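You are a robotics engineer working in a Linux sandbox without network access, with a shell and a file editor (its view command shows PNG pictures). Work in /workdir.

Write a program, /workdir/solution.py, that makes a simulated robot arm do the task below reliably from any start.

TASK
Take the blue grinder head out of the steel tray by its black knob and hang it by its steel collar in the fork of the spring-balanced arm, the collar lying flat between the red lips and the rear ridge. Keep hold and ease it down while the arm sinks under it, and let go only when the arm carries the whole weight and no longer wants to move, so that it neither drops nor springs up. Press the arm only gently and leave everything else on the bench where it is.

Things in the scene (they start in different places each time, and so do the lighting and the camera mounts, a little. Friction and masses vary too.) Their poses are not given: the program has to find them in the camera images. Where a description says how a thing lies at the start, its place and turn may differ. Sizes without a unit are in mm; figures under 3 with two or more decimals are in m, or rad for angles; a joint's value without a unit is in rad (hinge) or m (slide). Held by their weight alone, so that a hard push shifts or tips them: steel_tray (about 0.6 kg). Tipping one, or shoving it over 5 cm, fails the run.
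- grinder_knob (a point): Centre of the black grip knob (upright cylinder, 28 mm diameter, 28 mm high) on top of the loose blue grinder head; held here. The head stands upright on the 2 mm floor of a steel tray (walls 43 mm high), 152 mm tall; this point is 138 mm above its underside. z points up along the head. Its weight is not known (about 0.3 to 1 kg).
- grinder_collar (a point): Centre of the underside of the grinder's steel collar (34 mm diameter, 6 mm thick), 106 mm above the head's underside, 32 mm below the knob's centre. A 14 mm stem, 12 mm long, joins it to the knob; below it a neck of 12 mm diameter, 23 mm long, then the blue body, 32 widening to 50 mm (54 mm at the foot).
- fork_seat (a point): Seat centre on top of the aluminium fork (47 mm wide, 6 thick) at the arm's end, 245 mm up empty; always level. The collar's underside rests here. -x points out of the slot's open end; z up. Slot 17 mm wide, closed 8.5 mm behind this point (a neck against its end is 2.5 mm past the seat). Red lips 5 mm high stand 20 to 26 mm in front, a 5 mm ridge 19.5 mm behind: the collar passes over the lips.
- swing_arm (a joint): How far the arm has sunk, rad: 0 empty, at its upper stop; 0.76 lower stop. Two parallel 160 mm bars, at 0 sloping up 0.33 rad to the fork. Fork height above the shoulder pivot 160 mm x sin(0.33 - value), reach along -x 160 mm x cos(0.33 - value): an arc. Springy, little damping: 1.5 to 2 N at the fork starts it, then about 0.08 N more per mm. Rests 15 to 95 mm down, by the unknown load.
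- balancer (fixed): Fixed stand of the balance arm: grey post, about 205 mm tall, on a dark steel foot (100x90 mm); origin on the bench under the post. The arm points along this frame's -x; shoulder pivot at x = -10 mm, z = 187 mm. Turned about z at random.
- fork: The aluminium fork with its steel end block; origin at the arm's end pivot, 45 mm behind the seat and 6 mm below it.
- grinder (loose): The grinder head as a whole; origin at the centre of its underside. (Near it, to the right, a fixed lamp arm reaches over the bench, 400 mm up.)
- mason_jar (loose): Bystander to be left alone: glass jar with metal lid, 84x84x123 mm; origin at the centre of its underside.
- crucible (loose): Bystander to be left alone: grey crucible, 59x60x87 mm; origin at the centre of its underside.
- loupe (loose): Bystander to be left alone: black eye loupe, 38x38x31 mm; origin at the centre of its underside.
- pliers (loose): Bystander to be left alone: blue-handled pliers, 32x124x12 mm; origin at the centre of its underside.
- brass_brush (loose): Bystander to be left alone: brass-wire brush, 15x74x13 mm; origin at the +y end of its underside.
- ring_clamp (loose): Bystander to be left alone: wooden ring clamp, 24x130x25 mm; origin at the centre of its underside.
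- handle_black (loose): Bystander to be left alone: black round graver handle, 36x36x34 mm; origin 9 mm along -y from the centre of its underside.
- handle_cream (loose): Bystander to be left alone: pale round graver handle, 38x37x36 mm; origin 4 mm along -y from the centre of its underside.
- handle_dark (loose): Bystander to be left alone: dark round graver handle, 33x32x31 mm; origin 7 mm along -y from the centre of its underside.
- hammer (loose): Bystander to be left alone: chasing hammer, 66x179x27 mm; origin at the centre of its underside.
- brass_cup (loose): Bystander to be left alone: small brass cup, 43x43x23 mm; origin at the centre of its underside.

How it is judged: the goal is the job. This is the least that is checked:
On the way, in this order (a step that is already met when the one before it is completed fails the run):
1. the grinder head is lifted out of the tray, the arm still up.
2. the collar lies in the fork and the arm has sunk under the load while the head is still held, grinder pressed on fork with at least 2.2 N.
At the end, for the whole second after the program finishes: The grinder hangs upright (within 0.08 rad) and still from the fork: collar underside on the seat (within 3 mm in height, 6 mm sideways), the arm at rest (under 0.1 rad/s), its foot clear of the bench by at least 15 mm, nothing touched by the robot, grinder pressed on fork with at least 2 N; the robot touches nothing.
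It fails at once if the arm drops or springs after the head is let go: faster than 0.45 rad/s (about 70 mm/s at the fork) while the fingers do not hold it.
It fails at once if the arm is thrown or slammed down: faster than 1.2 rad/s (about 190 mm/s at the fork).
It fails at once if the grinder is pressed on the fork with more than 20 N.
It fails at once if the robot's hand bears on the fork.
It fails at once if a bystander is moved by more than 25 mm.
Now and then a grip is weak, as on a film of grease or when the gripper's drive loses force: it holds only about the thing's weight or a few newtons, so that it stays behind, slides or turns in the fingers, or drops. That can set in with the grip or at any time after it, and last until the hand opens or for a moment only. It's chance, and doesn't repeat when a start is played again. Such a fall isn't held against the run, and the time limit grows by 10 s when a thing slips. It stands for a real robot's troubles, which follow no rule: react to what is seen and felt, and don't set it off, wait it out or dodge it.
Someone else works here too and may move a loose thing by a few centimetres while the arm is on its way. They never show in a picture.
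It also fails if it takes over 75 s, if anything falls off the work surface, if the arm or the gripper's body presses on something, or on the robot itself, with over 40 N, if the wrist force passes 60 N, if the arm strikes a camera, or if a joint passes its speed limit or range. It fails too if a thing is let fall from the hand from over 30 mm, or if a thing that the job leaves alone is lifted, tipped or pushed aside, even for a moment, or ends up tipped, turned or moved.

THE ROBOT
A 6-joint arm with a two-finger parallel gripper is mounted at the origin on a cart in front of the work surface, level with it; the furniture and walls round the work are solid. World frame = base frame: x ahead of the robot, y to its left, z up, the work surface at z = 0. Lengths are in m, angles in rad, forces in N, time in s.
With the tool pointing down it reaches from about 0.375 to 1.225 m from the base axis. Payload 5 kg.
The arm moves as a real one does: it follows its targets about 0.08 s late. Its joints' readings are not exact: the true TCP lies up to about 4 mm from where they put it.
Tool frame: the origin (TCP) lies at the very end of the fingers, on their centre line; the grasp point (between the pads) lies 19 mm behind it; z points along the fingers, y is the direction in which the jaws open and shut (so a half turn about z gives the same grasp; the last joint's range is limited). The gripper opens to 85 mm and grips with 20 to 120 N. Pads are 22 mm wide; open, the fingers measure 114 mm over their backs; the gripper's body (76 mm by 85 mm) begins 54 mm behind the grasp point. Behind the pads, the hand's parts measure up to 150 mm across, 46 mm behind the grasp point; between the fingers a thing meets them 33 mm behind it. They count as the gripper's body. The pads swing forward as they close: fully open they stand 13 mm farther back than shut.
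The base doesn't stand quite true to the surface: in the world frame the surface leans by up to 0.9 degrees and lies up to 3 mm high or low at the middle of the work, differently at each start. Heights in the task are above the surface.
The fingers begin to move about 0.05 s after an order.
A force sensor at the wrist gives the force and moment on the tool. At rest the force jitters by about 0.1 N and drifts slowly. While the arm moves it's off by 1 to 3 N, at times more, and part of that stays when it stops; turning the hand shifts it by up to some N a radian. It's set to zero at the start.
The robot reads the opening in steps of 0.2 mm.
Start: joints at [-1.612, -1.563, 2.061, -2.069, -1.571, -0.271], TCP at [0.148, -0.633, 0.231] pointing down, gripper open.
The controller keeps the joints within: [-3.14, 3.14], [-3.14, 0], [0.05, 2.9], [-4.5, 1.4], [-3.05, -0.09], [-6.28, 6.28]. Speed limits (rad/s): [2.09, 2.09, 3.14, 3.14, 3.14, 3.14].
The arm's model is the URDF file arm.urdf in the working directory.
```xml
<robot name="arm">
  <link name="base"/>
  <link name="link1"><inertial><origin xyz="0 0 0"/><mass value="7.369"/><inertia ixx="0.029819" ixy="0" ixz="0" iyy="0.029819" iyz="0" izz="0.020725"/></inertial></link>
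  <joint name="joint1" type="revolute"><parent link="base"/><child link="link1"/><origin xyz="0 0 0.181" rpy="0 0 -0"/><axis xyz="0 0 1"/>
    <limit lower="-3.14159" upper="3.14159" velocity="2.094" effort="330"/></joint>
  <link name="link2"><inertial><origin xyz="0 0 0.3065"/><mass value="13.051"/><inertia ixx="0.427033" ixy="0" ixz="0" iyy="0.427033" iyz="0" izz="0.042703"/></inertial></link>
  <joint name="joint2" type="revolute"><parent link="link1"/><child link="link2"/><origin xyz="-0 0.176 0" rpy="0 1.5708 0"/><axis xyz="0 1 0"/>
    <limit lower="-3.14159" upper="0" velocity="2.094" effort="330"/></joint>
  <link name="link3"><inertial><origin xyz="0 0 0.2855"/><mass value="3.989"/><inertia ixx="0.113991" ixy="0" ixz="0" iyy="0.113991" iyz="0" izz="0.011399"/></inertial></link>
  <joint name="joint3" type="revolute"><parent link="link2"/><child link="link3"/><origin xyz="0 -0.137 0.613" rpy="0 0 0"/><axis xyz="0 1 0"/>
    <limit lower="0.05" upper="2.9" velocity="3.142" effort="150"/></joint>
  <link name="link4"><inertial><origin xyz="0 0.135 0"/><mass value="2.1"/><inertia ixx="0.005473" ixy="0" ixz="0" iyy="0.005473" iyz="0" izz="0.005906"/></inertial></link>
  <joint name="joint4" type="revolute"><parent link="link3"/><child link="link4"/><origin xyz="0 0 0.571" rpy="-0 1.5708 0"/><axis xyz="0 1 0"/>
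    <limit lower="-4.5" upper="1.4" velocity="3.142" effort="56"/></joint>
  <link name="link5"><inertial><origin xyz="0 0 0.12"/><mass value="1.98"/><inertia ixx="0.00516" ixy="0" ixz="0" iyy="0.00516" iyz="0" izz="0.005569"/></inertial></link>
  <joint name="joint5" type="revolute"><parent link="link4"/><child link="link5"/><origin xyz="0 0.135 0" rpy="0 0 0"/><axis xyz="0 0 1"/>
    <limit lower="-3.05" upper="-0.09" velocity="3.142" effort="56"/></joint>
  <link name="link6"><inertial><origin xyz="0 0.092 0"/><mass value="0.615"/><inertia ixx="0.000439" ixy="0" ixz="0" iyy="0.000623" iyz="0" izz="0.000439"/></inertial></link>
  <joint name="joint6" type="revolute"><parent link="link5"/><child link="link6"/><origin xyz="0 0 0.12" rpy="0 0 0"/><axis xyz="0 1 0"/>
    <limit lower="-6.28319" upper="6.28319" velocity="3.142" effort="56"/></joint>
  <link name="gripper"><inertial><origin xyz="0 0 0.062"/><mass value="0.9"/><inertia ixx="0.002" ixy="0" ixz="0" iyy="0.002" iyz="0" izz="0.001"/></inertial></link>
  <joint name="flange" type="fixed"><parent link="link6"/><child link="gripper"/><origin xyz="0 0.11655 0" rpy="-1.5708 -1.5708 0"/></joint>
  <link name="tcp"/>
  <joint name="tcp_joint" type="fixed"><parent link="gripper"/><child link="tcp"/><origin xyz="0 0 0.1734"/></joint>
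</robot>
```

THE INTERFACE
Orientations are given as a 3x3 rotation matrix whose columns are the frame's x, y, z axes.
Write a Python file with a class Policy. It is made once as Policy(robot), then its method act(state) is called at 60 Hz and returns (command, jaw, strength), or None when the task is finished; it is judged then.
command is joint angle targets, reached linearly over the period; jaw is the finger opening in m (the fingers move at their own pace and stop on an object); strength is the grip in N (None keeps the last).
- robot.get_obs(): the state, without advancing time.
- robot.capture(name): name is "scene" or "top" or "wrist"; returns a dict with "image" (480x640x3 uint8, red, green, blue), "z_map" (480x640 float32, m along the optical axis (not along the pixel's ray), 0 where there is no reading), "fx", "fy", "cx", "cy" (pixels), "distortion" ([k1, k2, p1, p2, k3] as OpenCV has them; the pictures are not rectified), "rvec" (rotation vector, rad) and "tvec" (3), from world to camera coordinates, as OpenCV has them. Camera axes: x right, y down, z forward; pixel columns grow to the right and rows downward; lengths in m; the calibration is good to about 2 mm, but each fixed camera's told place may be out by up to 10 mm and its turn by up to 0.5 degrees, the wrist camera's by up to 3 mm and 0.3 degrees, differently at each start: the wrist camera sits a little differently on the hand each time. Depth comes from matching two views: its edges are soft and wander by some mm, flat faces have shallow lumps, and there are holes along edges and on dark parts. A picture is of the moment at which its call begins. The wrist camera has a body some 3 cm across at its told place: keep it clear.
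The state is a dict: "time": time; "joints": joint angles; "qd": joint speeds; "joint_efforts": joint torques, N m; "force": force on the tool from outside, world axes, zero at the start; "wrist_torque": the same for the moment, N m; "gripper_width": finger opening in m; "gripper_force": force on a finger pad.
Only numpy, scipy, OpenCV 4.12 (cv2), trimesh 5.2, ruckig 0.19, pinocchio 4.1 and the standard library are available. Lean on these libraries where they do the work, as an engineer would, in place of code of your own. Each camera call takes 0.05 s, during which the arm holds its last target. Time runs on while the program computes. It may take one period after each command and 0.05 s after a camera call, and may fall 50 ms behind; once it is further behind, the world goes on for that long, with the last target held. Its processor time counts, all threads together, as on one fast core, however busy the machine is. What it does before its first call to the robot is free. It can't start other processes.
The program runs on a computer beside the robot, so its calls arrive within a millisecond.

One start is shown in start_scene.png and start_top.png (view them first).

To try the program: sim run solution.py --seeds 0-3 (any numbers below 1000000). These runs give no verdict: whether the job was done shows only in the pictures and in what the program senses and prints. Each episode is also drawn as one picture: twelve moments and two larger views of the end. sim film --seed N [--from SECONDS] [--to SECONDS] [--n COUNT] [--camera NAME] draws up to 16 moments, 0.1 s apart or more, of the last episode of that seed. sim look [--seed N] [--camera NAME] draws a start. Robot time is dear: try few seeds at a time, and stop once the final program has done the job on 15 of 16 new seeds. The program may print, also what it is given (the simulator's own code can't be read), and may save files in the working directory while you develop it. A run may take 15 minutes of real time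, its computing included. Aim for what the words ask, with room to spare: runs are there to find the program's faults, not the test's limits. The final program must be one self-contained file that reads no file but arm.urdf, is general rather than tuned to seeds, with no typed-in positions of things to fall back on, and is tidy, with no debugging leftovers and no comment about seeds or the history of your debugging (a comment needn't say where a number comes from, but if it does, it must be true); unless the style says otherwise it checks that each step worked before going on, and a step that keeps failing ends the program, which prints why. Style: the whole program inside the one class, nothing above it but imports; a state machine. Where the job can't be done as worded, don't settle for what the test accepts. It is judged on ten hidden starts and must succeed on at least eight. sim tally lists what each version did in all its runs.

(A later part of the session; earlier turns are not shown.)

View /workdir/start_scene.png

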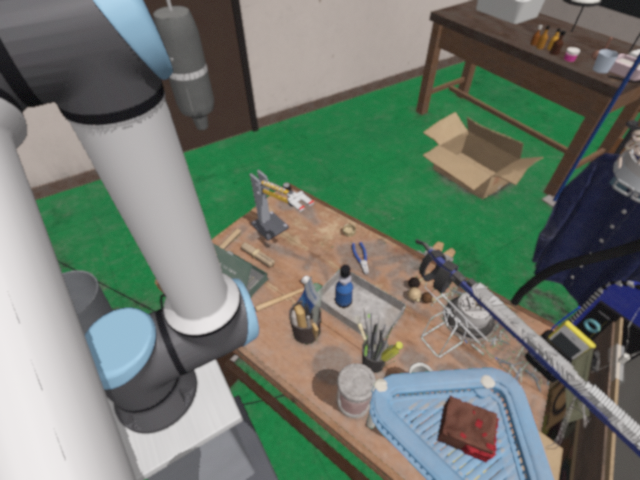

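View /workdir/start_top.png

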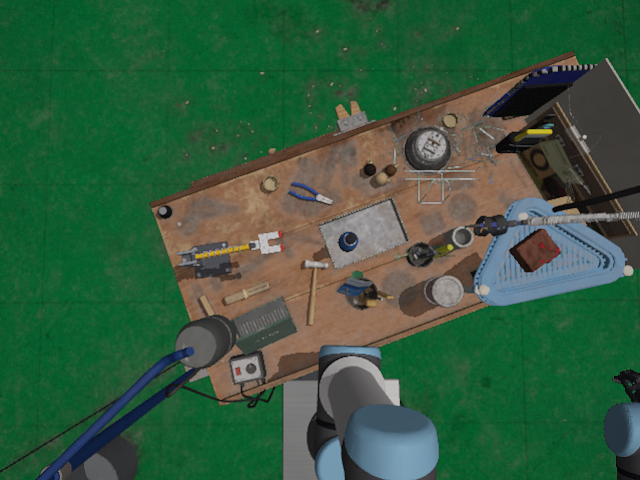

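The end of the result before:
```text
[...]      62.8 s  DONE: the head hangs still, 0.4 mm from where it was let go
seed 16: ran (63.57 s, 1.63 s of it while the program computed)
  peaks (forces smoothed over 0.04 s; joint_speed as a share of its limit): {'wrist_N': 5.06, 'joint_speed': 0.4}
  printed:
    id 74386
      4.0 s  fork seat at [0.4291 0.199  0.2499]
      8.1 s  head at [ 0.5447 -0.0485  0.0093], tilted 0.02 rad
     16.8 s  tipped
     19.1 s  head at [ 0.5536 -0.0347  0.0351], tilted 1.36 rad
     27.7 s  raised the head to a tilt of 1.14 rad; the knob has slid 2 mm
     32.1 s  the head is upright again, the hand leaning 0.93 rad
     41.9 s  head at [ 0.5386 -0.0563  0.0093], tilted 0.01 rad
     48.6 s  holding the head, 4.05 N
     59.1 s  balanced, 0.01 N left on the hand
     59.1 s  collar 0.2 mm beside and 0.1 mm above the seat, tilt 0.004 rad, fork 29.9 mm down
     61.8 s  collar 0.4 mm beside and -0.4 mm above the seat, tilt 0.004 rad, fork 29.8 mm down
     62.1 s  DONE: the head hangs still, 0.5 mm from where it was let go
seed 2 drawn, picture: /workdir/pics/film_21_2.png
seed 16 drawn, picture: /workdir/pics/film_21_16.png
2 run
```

```bash
cd /workdir; sed -n 1,420p solution.py
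```

```bash
cd /workdir; cat solution.py devtail.py > dev.py; sim run dev.py --seeds 100-107
```

```text
import itertools
from collections import Counter, deque

import cv2
import numpy as np
import pinocchio as pin
import ruckig
from scipy.interpolate import BPoly
from scipy.ndimage import map_coordinates
from scipy.optimize import least_squares
from scipy.spatial import cKDTree


class Policy:
    """Hangs the grinder head in the fork of the balance arm.

    A state machine: each state is a generator that yields once per control period and returns
    the name of the next state.

        survey -> measure_fork -> find_head -> reach -> grip -> carry -> insert -> ease_down
               -> balance -> release -> inspect

    A head that has slipped goes back to find_head by way of set_down and let_go; one that has
    fallen over is raised by pivot and stand_up.

    The hand leans away from the balancer, which keeps the wrist clear of what hangs over the
    bench and shows the wrist camera the collar and the lips together. The wrist sensor guards
    the moves; weighing is done at rest from the joint efforts, which keep their zero better.
    Hand poses are those of the grasp point, with the tool's axes.
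    """

    class Halt(Exception):
        """The job cannot go on; the message says why."""

    DT = 1 / 60
    MAX_TRIES = 6
    Z = np.array([0.0, 0.0, 1.0])

    # Hand.
    GRASP_TO_TCP = 0.019
    OPEN = 0.056
    LIGHT_FORCE, GRIP_FORCE, FULL_FORCE = 20.0, 70.0, 120.0
    LEANS = (0.3, 0.4, 0.5)
    HOVER = 0.06
    MAX_SLIDE = 0.016   # the pads still have a fair hold of a knob that has slid this far
    MAX_ELBOW = 2.65    # folded further, the wrist nears the robot's own shoulder

    # Grinder head: heights above its underside, and its outline as (radius, height).
    KNOB_H, COLLAR_H, KNOB_WIDTH = 0.138, 0.106, 0.028
    OUTLINE = ((0, .152), (.0125, .152), (.014, .1505), (.014, .124), (.007, .124), (.007, .112),
               (.017, .112), (.017, .106), (.006, .106), (.006, .083), (.016, .083), (.0215, .078),
               (.025, .071), (.025, .008), (.027, .008), (.027, 0), (0, 0))

    # Balancer.
    SEAT_H, LIP_AHEAD, LIP_SPACING = 0.245, 0.0227, 0.032
    BAR, BAR_SLOPE, MAX_SINK = 0.160, 0.33, 0.112
    PRELOAD, SPRING = 1.5, 80.0
    PASS_H = 0.011      # collar over the seat: above the lips, with the body still under the fork
    STANDOFF = 0.045    # where the neck waits in front of the seat

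    # Arm capsules: joint, two ends in its frame, radius. The upper arm's is padded because thin
    # cords do not show in the depth pictures.
    CAPSULES = ((2, (0, 0, .2), (0, 0, .613), .13), (3, (0, .14, 0), (0, 0, 0), .11),
                (3, (0, 0, .1), (0, 0, .571), .055), (4, (0, -.035, 0), (0, .135, 0), .058),
                (5, (0, 0, -.03), (0, 0, .13), .056), (6, (0, -.015, 0), (0, .11, 0), .056))

    def __init__(self, robot):
        self.robot = robot
        self.model = pin.buildModelFromUrdf("arm.urdf")
        self.data = self.model.createData()
        self.tcp = self.model.getFrameId("tcp")
        self.lowest, self.highest = self.model.lowerPositionLimit + 0.05, self.model.upperPositionLimit - 0.05
        self.highest[2] = self.MAX_ELBOW
        self.to_tcp = pin.SE3(np.eye(3), self.GRASP_TO_TCP * self.Z)
        self.arm_balls = [(j, np.linspace(a, b, int(np.linalg.norm(np.subtract(a, b)) / (0.7 * r)) + 2), r)
                          for j, a, b, r in self.CAPSULES]
        self.outline_field = self.make_outline_field()
        self.pixel_rays = {}
        self.history = deque(maxlen=8)
        self.tare_rows, self.tare_efforts = [], []
        self.up, self.bench_z = self.Z, 0.0
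        self.jaw, self.strength = self.OPEN, self.GRIP_FORCE
        self.head = None        # (underside centre, axis) of the grinder, as last seen
        self.in_hand = None     # the same in the hand's frame, while it is held
        self.home = None        # where it last stood
        self.machine = self.run()

    def act(self, state):
        self.obs = state
        self.history.append(state)
        try:
            next(self.machine)
        except StopIteration:
            return None
        return self.q, self.jaw, self.strength

    def run(self):
        self.q = np.array(self.obs["joints"])
        self.pose = self.hand_at(self.q)
        state, tries = "survey", Counter()
        try:
            while state != "done":
                tries[state] += 1
                if tries[state] > self.MAX_TRIES:
                    raise self.Halt("this step keeps failing")
                state = yield from getattr(self, state)()
        except self.Halt as why:
            self.say(f"STOPPED in {state}: {why}")

    def say(self, text):
        print(f"{self.obs['time']:5.1f} s  {text}")

    # ------------------------------------------------------------------ states

    def survey(self):
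        """Finds the fork, the head and the obstacles from afar, and swings over to the fork."""
        yield from self.wait(0.15)
        self.tare()
        top, scene = self.capture("top"), self.capture("scene")
        fork, head = self.spot_fork(top), self.spot_head(top)
        if fork is None or head is None:
            self.say("the fork or the head is not in the top picture")
            return "survey"
        self.seat, self.out = fork
        self.head, self.home = (head, self.Z), head
        wrist = self.robot.capture("wrist")
        self.camera_in_hand = self.pose.actInv(self.camera_pose(wrist)[1])
        far = np.vstack([self.obstacle_points(view, 0.04) for view in (top, scene)])
        far = self.apart_from(far, self.balancer_points(), 0.04)
        far = np.vstack([far, far[far[:, 2] > 0.3] - 0.035 * self.Z])   # hidden undersides
        self.seen_points = np.empty((0, 3))
        self.add_obstacles(far, 0.05)
        self.lean = min(self.LEANS, key=lambda lean: self.crowding([self.fork_view(lean)]) + 0.02 * lean)
        goal = self.fork_view(self.lean)
        turn = [np.arctan2(p.translation[1], p.translation[0]) for p in (self.pose, goal)]

        def via(share, radius, height):
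            angle = turn[0] + share * (turn[1] - turn[0])
            return np.array([radius * np.cos(angle), radius * np.sin(angle), height])
        routes = [[self.pose.translation + 0.12 * self.Z, via(0.4, r1, z), via(0.65, r2, z + 0.03),
                   goal.translation + 0.1 * self.Z + 0.08 * self.out]
                  for r1 in (0.5, 0.6, 0.7) for r2 in (0.25, 0.33, 0.41) for z in (0.36, 0.43)]
        if not (yield from self.move(goal, 0.45, self.best_route(goal, routes), limit=15.0)):
            raise self.Halt("the hand met something on the way to the fork")
        return "measure_fork"

    def measure_fork(self):
        """Measures the empty fork with the hand turned as it will be for hanging."""
        yield from self.settle()
        self.tare()
        view = self.capture("wrist")
        fork = self.locate_fork(view, self.seat, 0.035)
        if fork is None or fork[1] @ self.out < 0.97:
            self.say("the lips are not where the top picture put them")
            yield from self.move(self.shifted(0.015 * (self.Z + self.out)), 0.1)
            return "measure_fork"
        self.fit_bench(view)
        self.seat = fork[0]
        self.out = self.unit(fork[1] - self.up * (fork[1] @ self.up))
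        self.add_obstacles(self.obstacle_points(view, 0.008), 0.05)
        self.say(f"fork seat at {self.seat.round(4)}")
        return "find_head"

    def find_head(self):
        """Looks for the head from high enough to see it though it has been moved or has fallen."""
        last, side = self.head[0], np.cross(self.up, self.out)
        for spot in (last, self.home + 0.04 * self.out, last + 0.1 * side, last - 0.06 * side):
            over = np.r_[spot[:2], self.bench_z + 0.3]
            views = [(self.leaning(over + (0.02 + 0.1 * lean) * heading, heading, lean), lean)
                     for heading in self.headings(self.up) for lean in (0.0, self.lean)]
            yield from self.travel(min(views, key=lambda v: self.crowding(v[:1]) + self.turn_cost(v[0]) + 0.1 * v[1])[0])
            yield from self.settle()
            self.tare()
            view = self.capture("wrist")
            head = self.search_head(view)
            if head is not None:
                self.head = head
                self.add_obstacles(self.obstacle_points(view, 0.008), 0.036)
                self.say(f"head at {head[0].round(4)}, tilted {self.tilt():.2f} rad")
                if (self.collar() - self.seat) @ self.up > -self.MAX_SINK:
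                    raise self.Halt("the head has been dropped on to the fork")
                return "reach"
        raise self.Halt("the head is nowhere to be seen")

    def reach(self):
        """Brings the open fingers round the knob, looking again on the way in."""
        standing = self.tilt() < 0.3

        def grasp(heading, lean):
            base, axis = self.head
            pose = self.leaning(base + self.KNOB_H * axis, heading, lean, self.up if self.tilt() < 0.04 else axis)
            return self.backed(0.001 if standing else 0.003, pose)

        def cost(choice):
            pose = grasp(*choice)
            poses = [self.backed(self.HOVER, pose), self.backed(0.03, pose), pose, self.shifted(0.06 * self.up, pose)]
            if standing:
                return self.crowding(poses) + self.turn_cost(pose) + 0.25 * (choice[1] - self.lean)
            return self.crowding(poses) + 0.5 * abs(pose.rotation[2, 1]) + 0.1 * abs(choice[1] - 1.2)
        leans = (self.lean, 0.55, 0.75) if standing else (0.7, 0.9, 1.1, 1.3, 1.5, 1.7)
        choice = min(itertools.product(self.headings(self.head[1]), leans), key=cost)
        if self.blocked([grasp(*choice)]):
            raise self.Halt("there is no room for the hand at the knob")
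        yield from self.travel(self.backed(self.HOVER, grasp(*choice)))
        for gap in (0.025, 0.0, None):
            yield from self.settle()
            if gap:
                self.tare()
            view = self.capture("wrist")
            head = self.fit_head(view, self.head) or self.search_head(view)
            if head is None or np.linalg.norm(head[0] + self.COLLAR_H * head[1] - self.collar()) > 0.008:
                self.say("the head has moved")
                break
            self.head = head
            if gap is None:
                return "grip"
            if not (yield from self.move(self.backed(gap, grasp(*choice)), 0.08, limit=4.0)):
                self.say("the fingers met something")
                break
        yield from self.move(self.backed(self.HOVER, grasp(*choice)), 0.1)
        if head is None:
            return "find_head"
        self.head = head
        self.add_obstacles(self.obstacle_points(view, 0.008), 0.036)
        return "reach"

    def grip(self):
        """Closes on the knob, lifts the head just off the floor and weighs it."""
        self.in_hand = (self.pose.actInv(self.head[0]), self.pose.rotation.T @ self.head[1])
        standing = self.tilt() < 0.3
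        if self.tilt() < 0.04:
            self.home = self.head[0]
        self.strength = self.GRIP_FORCE if standing else self.LIGHT_FORCE
        yield from self.move_jaw(self.KNOB_WIDTH - 0.002, 0.05)
        self.jaw = 0.0
        yield from self.wait(0.3)
        if not self.knob_in_fingers() or self.obs["gripper_force"] < 0.5 * self.strength:
            self.say(f"bad grip: {self.obs['gripper_width'] * 1e3:.1f} mm, {self.obs['gripper_force']:.0f} N")
            return "let_go"
        if not standing:
            return "pivot"
        lifted = yield from self.move(self.shifted(0.008 * self.up), 0.03, limit=25.0)
        yield from self.settle()
        self.weight = -self.load() @ self.up
        if not (self.check_hold(self.capture("wrist")) and lifted and self.slide() < 0.006 and self.weight > 2.0):
            self.say("the head did not come up cleanly")
            return "set_down"
        self.say(f"holding the head, {self.weight:.2f} N")
        return "carry"

    def carry(self):
        """Takes the head over the tray's wall to just in front of the slot."""
        goal = self.hang_pose(self.STANDOFF * self.out + self.PASS_H * self.up)
        start, end, side = self.pose.translation, goal.translation, np.cross(self.up, self.out)
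        below = max(0.0, end[2] - start[2])
        routes = []
        for ahead, aside, rise in itertools.product((0.0, 0.03, 0.07), (0.0, -0.07, 0.07), (0.65, 1.0)):
            via = end + ahead * self.out + aside * side
            routes.append([start + rise * below * self.Z, via - 0.15 * below * self.Z, via])
        arrived = yield from self.move(goal, 0.2, self.best_route(goal, routes), limit=6.0)
        yield from self.settle()
        if not self.check_hold(self.capture("wrist")) or self.slide() > self.MAX_SLIDE:
            return "set_down"
        if arrived:
            return "insert"
        self.say(f"the carry was interrupted; the knob has slid {self.slide() * 1e3:.0f} mm")
        return "set_down" if np.linalg.norm(self.head[0] - self.home) < np.linalg.norm(self.collar() - self.seat) else "carry"

    def insert(self):
        """Slides the neck into the slot and checks the collar against the lips."""
        ahead = np.clip((self.collar() - self.seat) @ self.out, 0.0, self.STANDOFF)
        arrived = yield from self.move(self.hang_pose(ahead * self.out + self.PASS_H * self.up), 0.05)
        if arrived:
            arrived = yield from self.move(self.hang_pose(self.PASS_H * self.up), 0.04, limit=3.5)
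        yield from self.settle()
        view = self.capture("wrist")
        if not self.check_hold(view):
            return "let_go"
        fork = self.locate_fork(view, self.seat, 0.02)
        if fork is not None:
            if abs((fork[0] - self.seat) @ self.up) < 0.003:
                self.seat = fork[0]
            if np.linalg.norm(self.level(self.collar() - fork[0])) < 0.0015:
                return "ease_down"
        self.say(f"the collar is not yet over the seat; the knob has slid {self.slide() * 1e3:.0f} mm")
        if not arrived and np.linalg.norm(self.level(self.load())) > 2.0:
            yield from self.move(self.shifted(0.008 * self.out), 0.03)
            self.head = (self.head[0] + 0.008 * self.out, self.head[1])
        return "insert"

    def ease_down(self):
        """Lays the collar on the seat and follows the arm's arc until little weight is left."""
        zero = self.wrist_force() - self.load()
        self.sink, self.yielded = (self.seat - self.collar()) @ self.up, np.zeros(3)
        self.seated = self.shifted(-self.arc(self.sink))
        speed, squeeze = 0.0, self.obs["gripper_force"]
        while self.knob_in_fingers():
            force = self.wrist_force() - zero
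            borne = -force @ self.up
            if borne < 0.3 or self.sink > (self.weight - self.PRELOAD) / self.SPRING:
                return "balance"
            if self.slipping(squeeze):
                squeeze = 0.0
            wanted = 0.012 if borne > self.weight - 1.0 else min(0.03, 0.004 + 1.2 * borne / self.SPRING)
            speed += np.clip(wanted - speed, -0.06 * self.DT, 0.06 * self.DT)
            self.sink += speed * self.DT
            self.yielded += 0.0004 * self.DT * self.level(force)
            self.command(self.shifted(self.arc(self.sink) + self.yielded, self.seated))
            yield
        self.say("the knob slid out of the fingers before the arm had all the weight")
        return "release"

    def balance(self):
        """Trims the hand's place until it neither carries the head nor presses on the arm."""
        for trims_left in range(12, -1, -1):
            yield from self.settle()
            force = self.load()
            drive = force @ (self.arc(self.sink + 0.0005) - self.arc(self.sink - 0.0005)) / 0.001
            if not trims_left or (abs(drive) < 0.05 and np.linalg.norm(self.level(force)) < 0.4):
                break
            self.sink += np.clip(0.95 * drive / self.SPRING, -0.015, 0.015)
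            self.yielded += 0.00008 * self.level(force)
            if self.sink > self.MAX_SINK:
                raise self.Halt("the arm does not take the weight")
            yield from self.move(self.shifted(self.arc(self.sink) + self.yielded, self.seated), 0.015, limit=6.0)
        if abs(drive) > 0.15:
            raise self.Halt(f"the arm does not come to balance ({drive:.2f} N left)")
        self.say(f"balanced, {drive:.2f} N left on the hand")
        self.check_seating()
        return "release"

    def release(self):
        """Opens the fingers gently and draws them clear."""
        yield from self.open_hand(0.01 if self.knob_in_fingers() else 0.15)
        yield from self.move(self.backed(0.045), 0.08)
        return "inspect"

    def inspect(self):
        """Confirms that the head hangs still in the fork."""
        let_go_at, places = self.collar(), []
        yield from self.settle()
        for _ in range(40):
            places.append(self.check_seating(quiet=bool(places)))
            if len(places) >= 3 and np.ptp(np.array(places[-3:]) @ self.up) < 0.001:
                self.say(f"DONE: the head hangs still, {np.linalg.norm(places[-1] - let_go_at) * 1e3:.1f} mm from where it was let go")
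                return "done"
            yield from self.wait(0.12)
        raise self.Halt("the arm keeps swinging")

    def pivot(self):
        """Raises a fallen head's knob in a light grip, so that the head turns up on its foot.

        Friction stops it short of plumb; the hand leans the same way to allow for that.
        """
        base, axis = self.head
        start, ways = self.pose.translation, []
        for share, lean in itertools.product((0.3, 0.55, 0.8), (-0.22, 0.0, 0.25)):
            end = start + share * self.level(base - start)
            end[2] = base[2] + self.KNOB_H - 0.01
            goal, route = self.leaning(end, -axis, lean), [np.r_[start[:2], start[2] + 0.7 * (end[2] - start[2])]]
            poses = self.along(goal, route)
            if not self.blocked(poses):
                room = np.exp(-self.gaps(poses, self.arm_balls) / 0.012).mean()
                ways.append((room + lean - 0.3 * share, goal, route))
        if not ways:
            raise self.Halt("there is no room to raise the head")
        _, goal, route = min(ways, key=lambda way: way[0])
        yield from self.move(goal, 0.12, route, limit=15.0, mind_slip=False)
        self.strength = self.FULL_FORCE
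        yield from self.settle()
        if not self.check_hold(self.capture("wrist")):
            return "let_go"
        self.say(f"raised the head to a tilt of {self.tilt():.2f} rad; the knob has slid {self.slide() * 1e3:.0f} mm")
        return "stand_up"

    def stand_up(self):
        """Lifts a tilted head clear and turns it upright."""
        base, axis = self.head
        spots = [(base + h * axis) * [1, 1, 0] for h in (0.04, 0.13)] + [self.home * [1, 1, 0]]
        goals = [self.holding(spot + (self.bench_z + height) * self.Z, heading)
                 for spot in spots for height in (0.065, 0.11) for heading in self.headings(self.up)]
        goals = sorted(goals, key=lambda pose: self.crowding([pose]) + self.turn_cost(pose, self.pose))[:20]
        start = self.pose.translation
        goal, route = self.best_way([(goal, [start + rise * self.Z, goal.translation + 0.3 * rise * self.Z])
                                     for goal in goals for rise in (0.04, 0.11)])
        yield from self.move(goal, 0.2, route, limit=20.0, mind_slip=False)
        yield from self.settle()
        self.weight = -self.load() @ self.up
        if not self.check_hold(self.capture("wrist")):
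            return "let_go"
        lean = np.arctan2(-self.in_hand[1][0], -self.in_hand[1][2])
        fit_to_hang = 0.1 < lean < 0.65 and self.slide() < 0.008 and self.tilt() < 0.05 and self.weight > 2.0
        self.say(f"the head is upright again, the hand leaning {lean:.2f} rad")
        return "carry" if fit_to_hang else "set_down"

    def set_down(self):
        """Stands a badly held head back where it last stood."""
        if not self.knob_in_fingers():
            return "let_go"
        if np.linalg.norm(self.head[0] - self.home) > 0.015 or self.tilt() > 0.1:
            goals = [self.holding(self.home + 0.012 * self.up, heading) for heading in self.headings(self.up)]
            goals = sorted(goals, key=lambda pose: self.crowding([pose]) + self.turn_cost(pose, self.pose))[:4]
            start = self.pose.translation
            goal, route = self.best_way([(goal, [start + ahead * self.out, *(goal.translation + h * self.Z for h in (rise, 0.06))])
                                         for goal in goals for ahead in (0.0, 0.06) for rise in (0.06, 0.11, 0.16)])
            yield from self.move(goal, 0.2, route, limit=8.0, mind_slip=False)
            yield from self.settle()
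            if not self.check_hold(self.capture("wrist")):
                return "let_go"
            yield from self.move(self.holding(self.head[0], self.pose.rotation[:, 0]), 0.05, mind_slip=False)
            yield from self.settle()
        borne = -self.load() @ self.up
        if borne > 1.0:
            depth = (self.head[0] - self.home) @ self.up + 0.008
            if (yield from self.move(self.shifted(-depth * self.up), 0.012, limit=0.7 * borne, mind_slip=False)):
                raise self.Halt("the head finds no floor to stand on")
        return "let_go"

    def let_go(self):
        """Opens the hand and backs off, to start the grasp afresh."""
```

```text
seed 100: ran (2.8 s)
  peaks (forces smoothed over 0.04 s; joint_speed as a share of its limit): {'wrist_N': 0.09, 'joint_speed': 0.0}
  printed:
    id 32823
      0.1 s  the fork or the head is not in the top picture
      0.4 s  the fork or the head is not in the top picture
      0.7 s  the fork or the head is not in the top picture
      0.9 s  the fork or the head is not in the top picture
      1.1 s  the fork or the head is not in the top picture
      1.4 s  the fork or the head is not in the top picture
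      1.4 s  STOPPED in survey: this step keeps failing
seed 101: ran (29.57 s, 0.42 s of it while the program computed)
  peaks (forces smoothed over 0.04 s; joint_speed as a share of its limit): {'wrist_N': 7.02, 'joint_speed': 0.41}
  printed:
    id 48505
      4.0 s  fork seat at [0.587  0.1401 0.2459]
      6.5 s  head at [ 0.5425 -0.0006  0.0023], tilted 0.01 rad
     13.0 s  holding the head, 6.10 N
     25.3 s  balanced, -0.01 N left on the hand
     25.3 s  collar 0.3 mm beside and -0.5 mm above the seat, tilt 0.002 rad, fork 56.5 mm down
     27.9 s  collar 0.4 mm beside and -0.4 mm above the seat, tilt 0.002 rad, fork 56.2 mm down
     28.2 s  DONE: the head hangs still, 0.3 mm from where it was let go
seed 102: ran (28.03 s, 0.62 s of it while the program computed)
  peaks (forces smoothed over 0.04 s; joint_speed as a share of its limit): {'wrist_N': 4.38, 'joint_speed': 0.33}
  printed:
    id 114188
      3.8 s  fork seat at [0.4752 0.081  0.2408]
      6.0 s  head at [ 0.5476 -0.073  -0.0032], tilted 0.01 rad
     12.6 s  holding the head, 3.58 N
     23.7 s  balanced, 0.00 N left on the hand
     23.7 s  collar 0.3 mm beside and -0.5 mm above the seat, tilt 0.001 rad, fork 23.2 mm down
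     26.4 s  collar 0.5 mm beside and -0.5 mm above the seat, tilt 0.003 rad, fork 23.2 mm down
     26.7 s  DONE: the head hangs still, 0.3 mm from where it was let go
seed 103: ran (28.0 s, 0.57 s of it while the program computed)
  peaks (forces smoothed over 0.04 s; joint_speed as a share of its limit): {'wrist_N': 5.41, 'joint_speed': 0.4}
  printed:
    id 77189
      4.0 s  fork seat at [0.6847 0.0557 0.2461]
      7.2 s  head at [ 5.208e-01 -2.250e-02 -1.000e-04], tilted 0.02 rad
     13.8 s  holding the head, 4.75 N
     24.0 s  balanced, 0.03 N left on the hand
     24.0 s  collar 0.1 mm beside and -0.3 mm above the seat, tilt 0.005 rad, fork 38.6 mm down
     26.6 s  STOPPED in inspect: the head cannot be seen in the fork
seed 104: ran (31.62 s, 0.59 s of it while the program computed)
  peaks (forces smoothed over 0.04 s; joint_speed as a share of its limit): {'wrist_N': 8.64, 'joint_speed': 0.32}
  printed:
    id 93016
      4.1 s  fork seat at [0.4379 0.1975 0.2477]
      7.0 s  head at [ 0.5425 -0.0296  0.0031], tilted 0.01 rad
     13.9 s  holding the head, 7.68 N
     27.3 s  balanced, -0.01 N left on the hand
     27.3 s  collar 0.7 mm beside and -0.3 mm above the seat, tilt 0.001 rad, fork 75.5 mm down
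     29.9 s  collar 0.5 mm beside and -0.1 mm above the seat, tilt 0.004 rad, fork 75.3 mm down
     30.3 s  DONE: the head hangs still, 0.4 mm from where it was let go
seed 105: ran (31.04 s, 0.62 s of it while the program computed)
  peaks (forces smoothed over 0.04 s; joint_speed as a share of its limit): {'wrist_N': 6.95, 'joint_speed': 0.4}
  printed:
    id 121371
      4.3 s  fork seat at [0.5357 0.229  0.2484]
      7.5 s  head at [ 0.5561 -0.0864  0.0061], tilted 0.01 rad
     14.4 s  holding the head, 6.09 N
     26.7 s  balanced, -0.00 N left on the hand
     26.7 s  collar 0.7 mm beside and -0.0 mm above the seat, tilt 0.005 rad, fork 56.7 mm down
     29.4 s  collar 0.5 mm beside and -0.1 mm above the seat, tilt 0.003 rad, fork 56.4 mm down
     29.7 s  DONE: the head hangs still, 0.4 mm from where it was let go
seed 106: ran (31.02 s, 0.66 s of it while the program computed)
  peaks (forces smoothed over 0.04 s; joint_speed as a share of its limit): {'wrist_N': 8.78, 'joint_speed': 0.36}
  printed:
    id 37585
      4.0 s  the lips are not where the top picture put them
      5.2 s  fork seat at [0.5194 0.1381 0.2471]
     10.9 s  head at [ 0.5633 -0.0649  0.0032], tilted 0.01 rad
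     17.6 s  holding the head, 7.75 N
     29.7 s  balanced, -0.01 N left on the hand
     29.7 s  STOPPED in balance: the head cannot be seen in the fork
seed 107: ran (27.94 s, 0.61 s of it while the program computed)
  peaks (forces smoothed over 0.04 s; joint_speed as a share of its limit): {'wrist_N': 5.44, 'joint_speed': 0.34}
  printed:
    id 83889
      3.9 s  fork seat at [0.5103 0.0721 0.2455]
      6.0 s  head at [ 0.5668 -0.0903  0.0039], tilted 0.02 rad
     12.8 s  holding the head, 4.60 N
     23.6 s  balanced, 0.03 N left on the hand
     23.6 s  collar 0.4 mm beside and -0.5 mm above the seat, tilt 0.007 rad, fork 36.9 mm down
     26.3 s  collar 0.6 mm beside and -0.4 mm above the seat, tilt 0.005 rad, fork 37.1 mm down
     26.6 s  DONE: the head hangs still, 0.4 mm from where it was let go
seed 100 drawn, picture: /workdir/pics/film_29_100.png
seed 101 drawn, picture: /workdir/pics/film_29_101.png
seed 102 drawn, picture: /workdir/pics/film_29_102.png
seed 103 drawn, picture: /workdir/pics/film_29_103.png
seed 104 drawn, picture: /workdir/pics/film_29_104.png
seed 105 drawn, picture: /workdir/pics/film_29_105.png
seed 106 drawn, picture: /workdir/pics/film_29_106.png
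seed 107 drawn, picture: /workdir/pics/film_29_107.png
8 run
```

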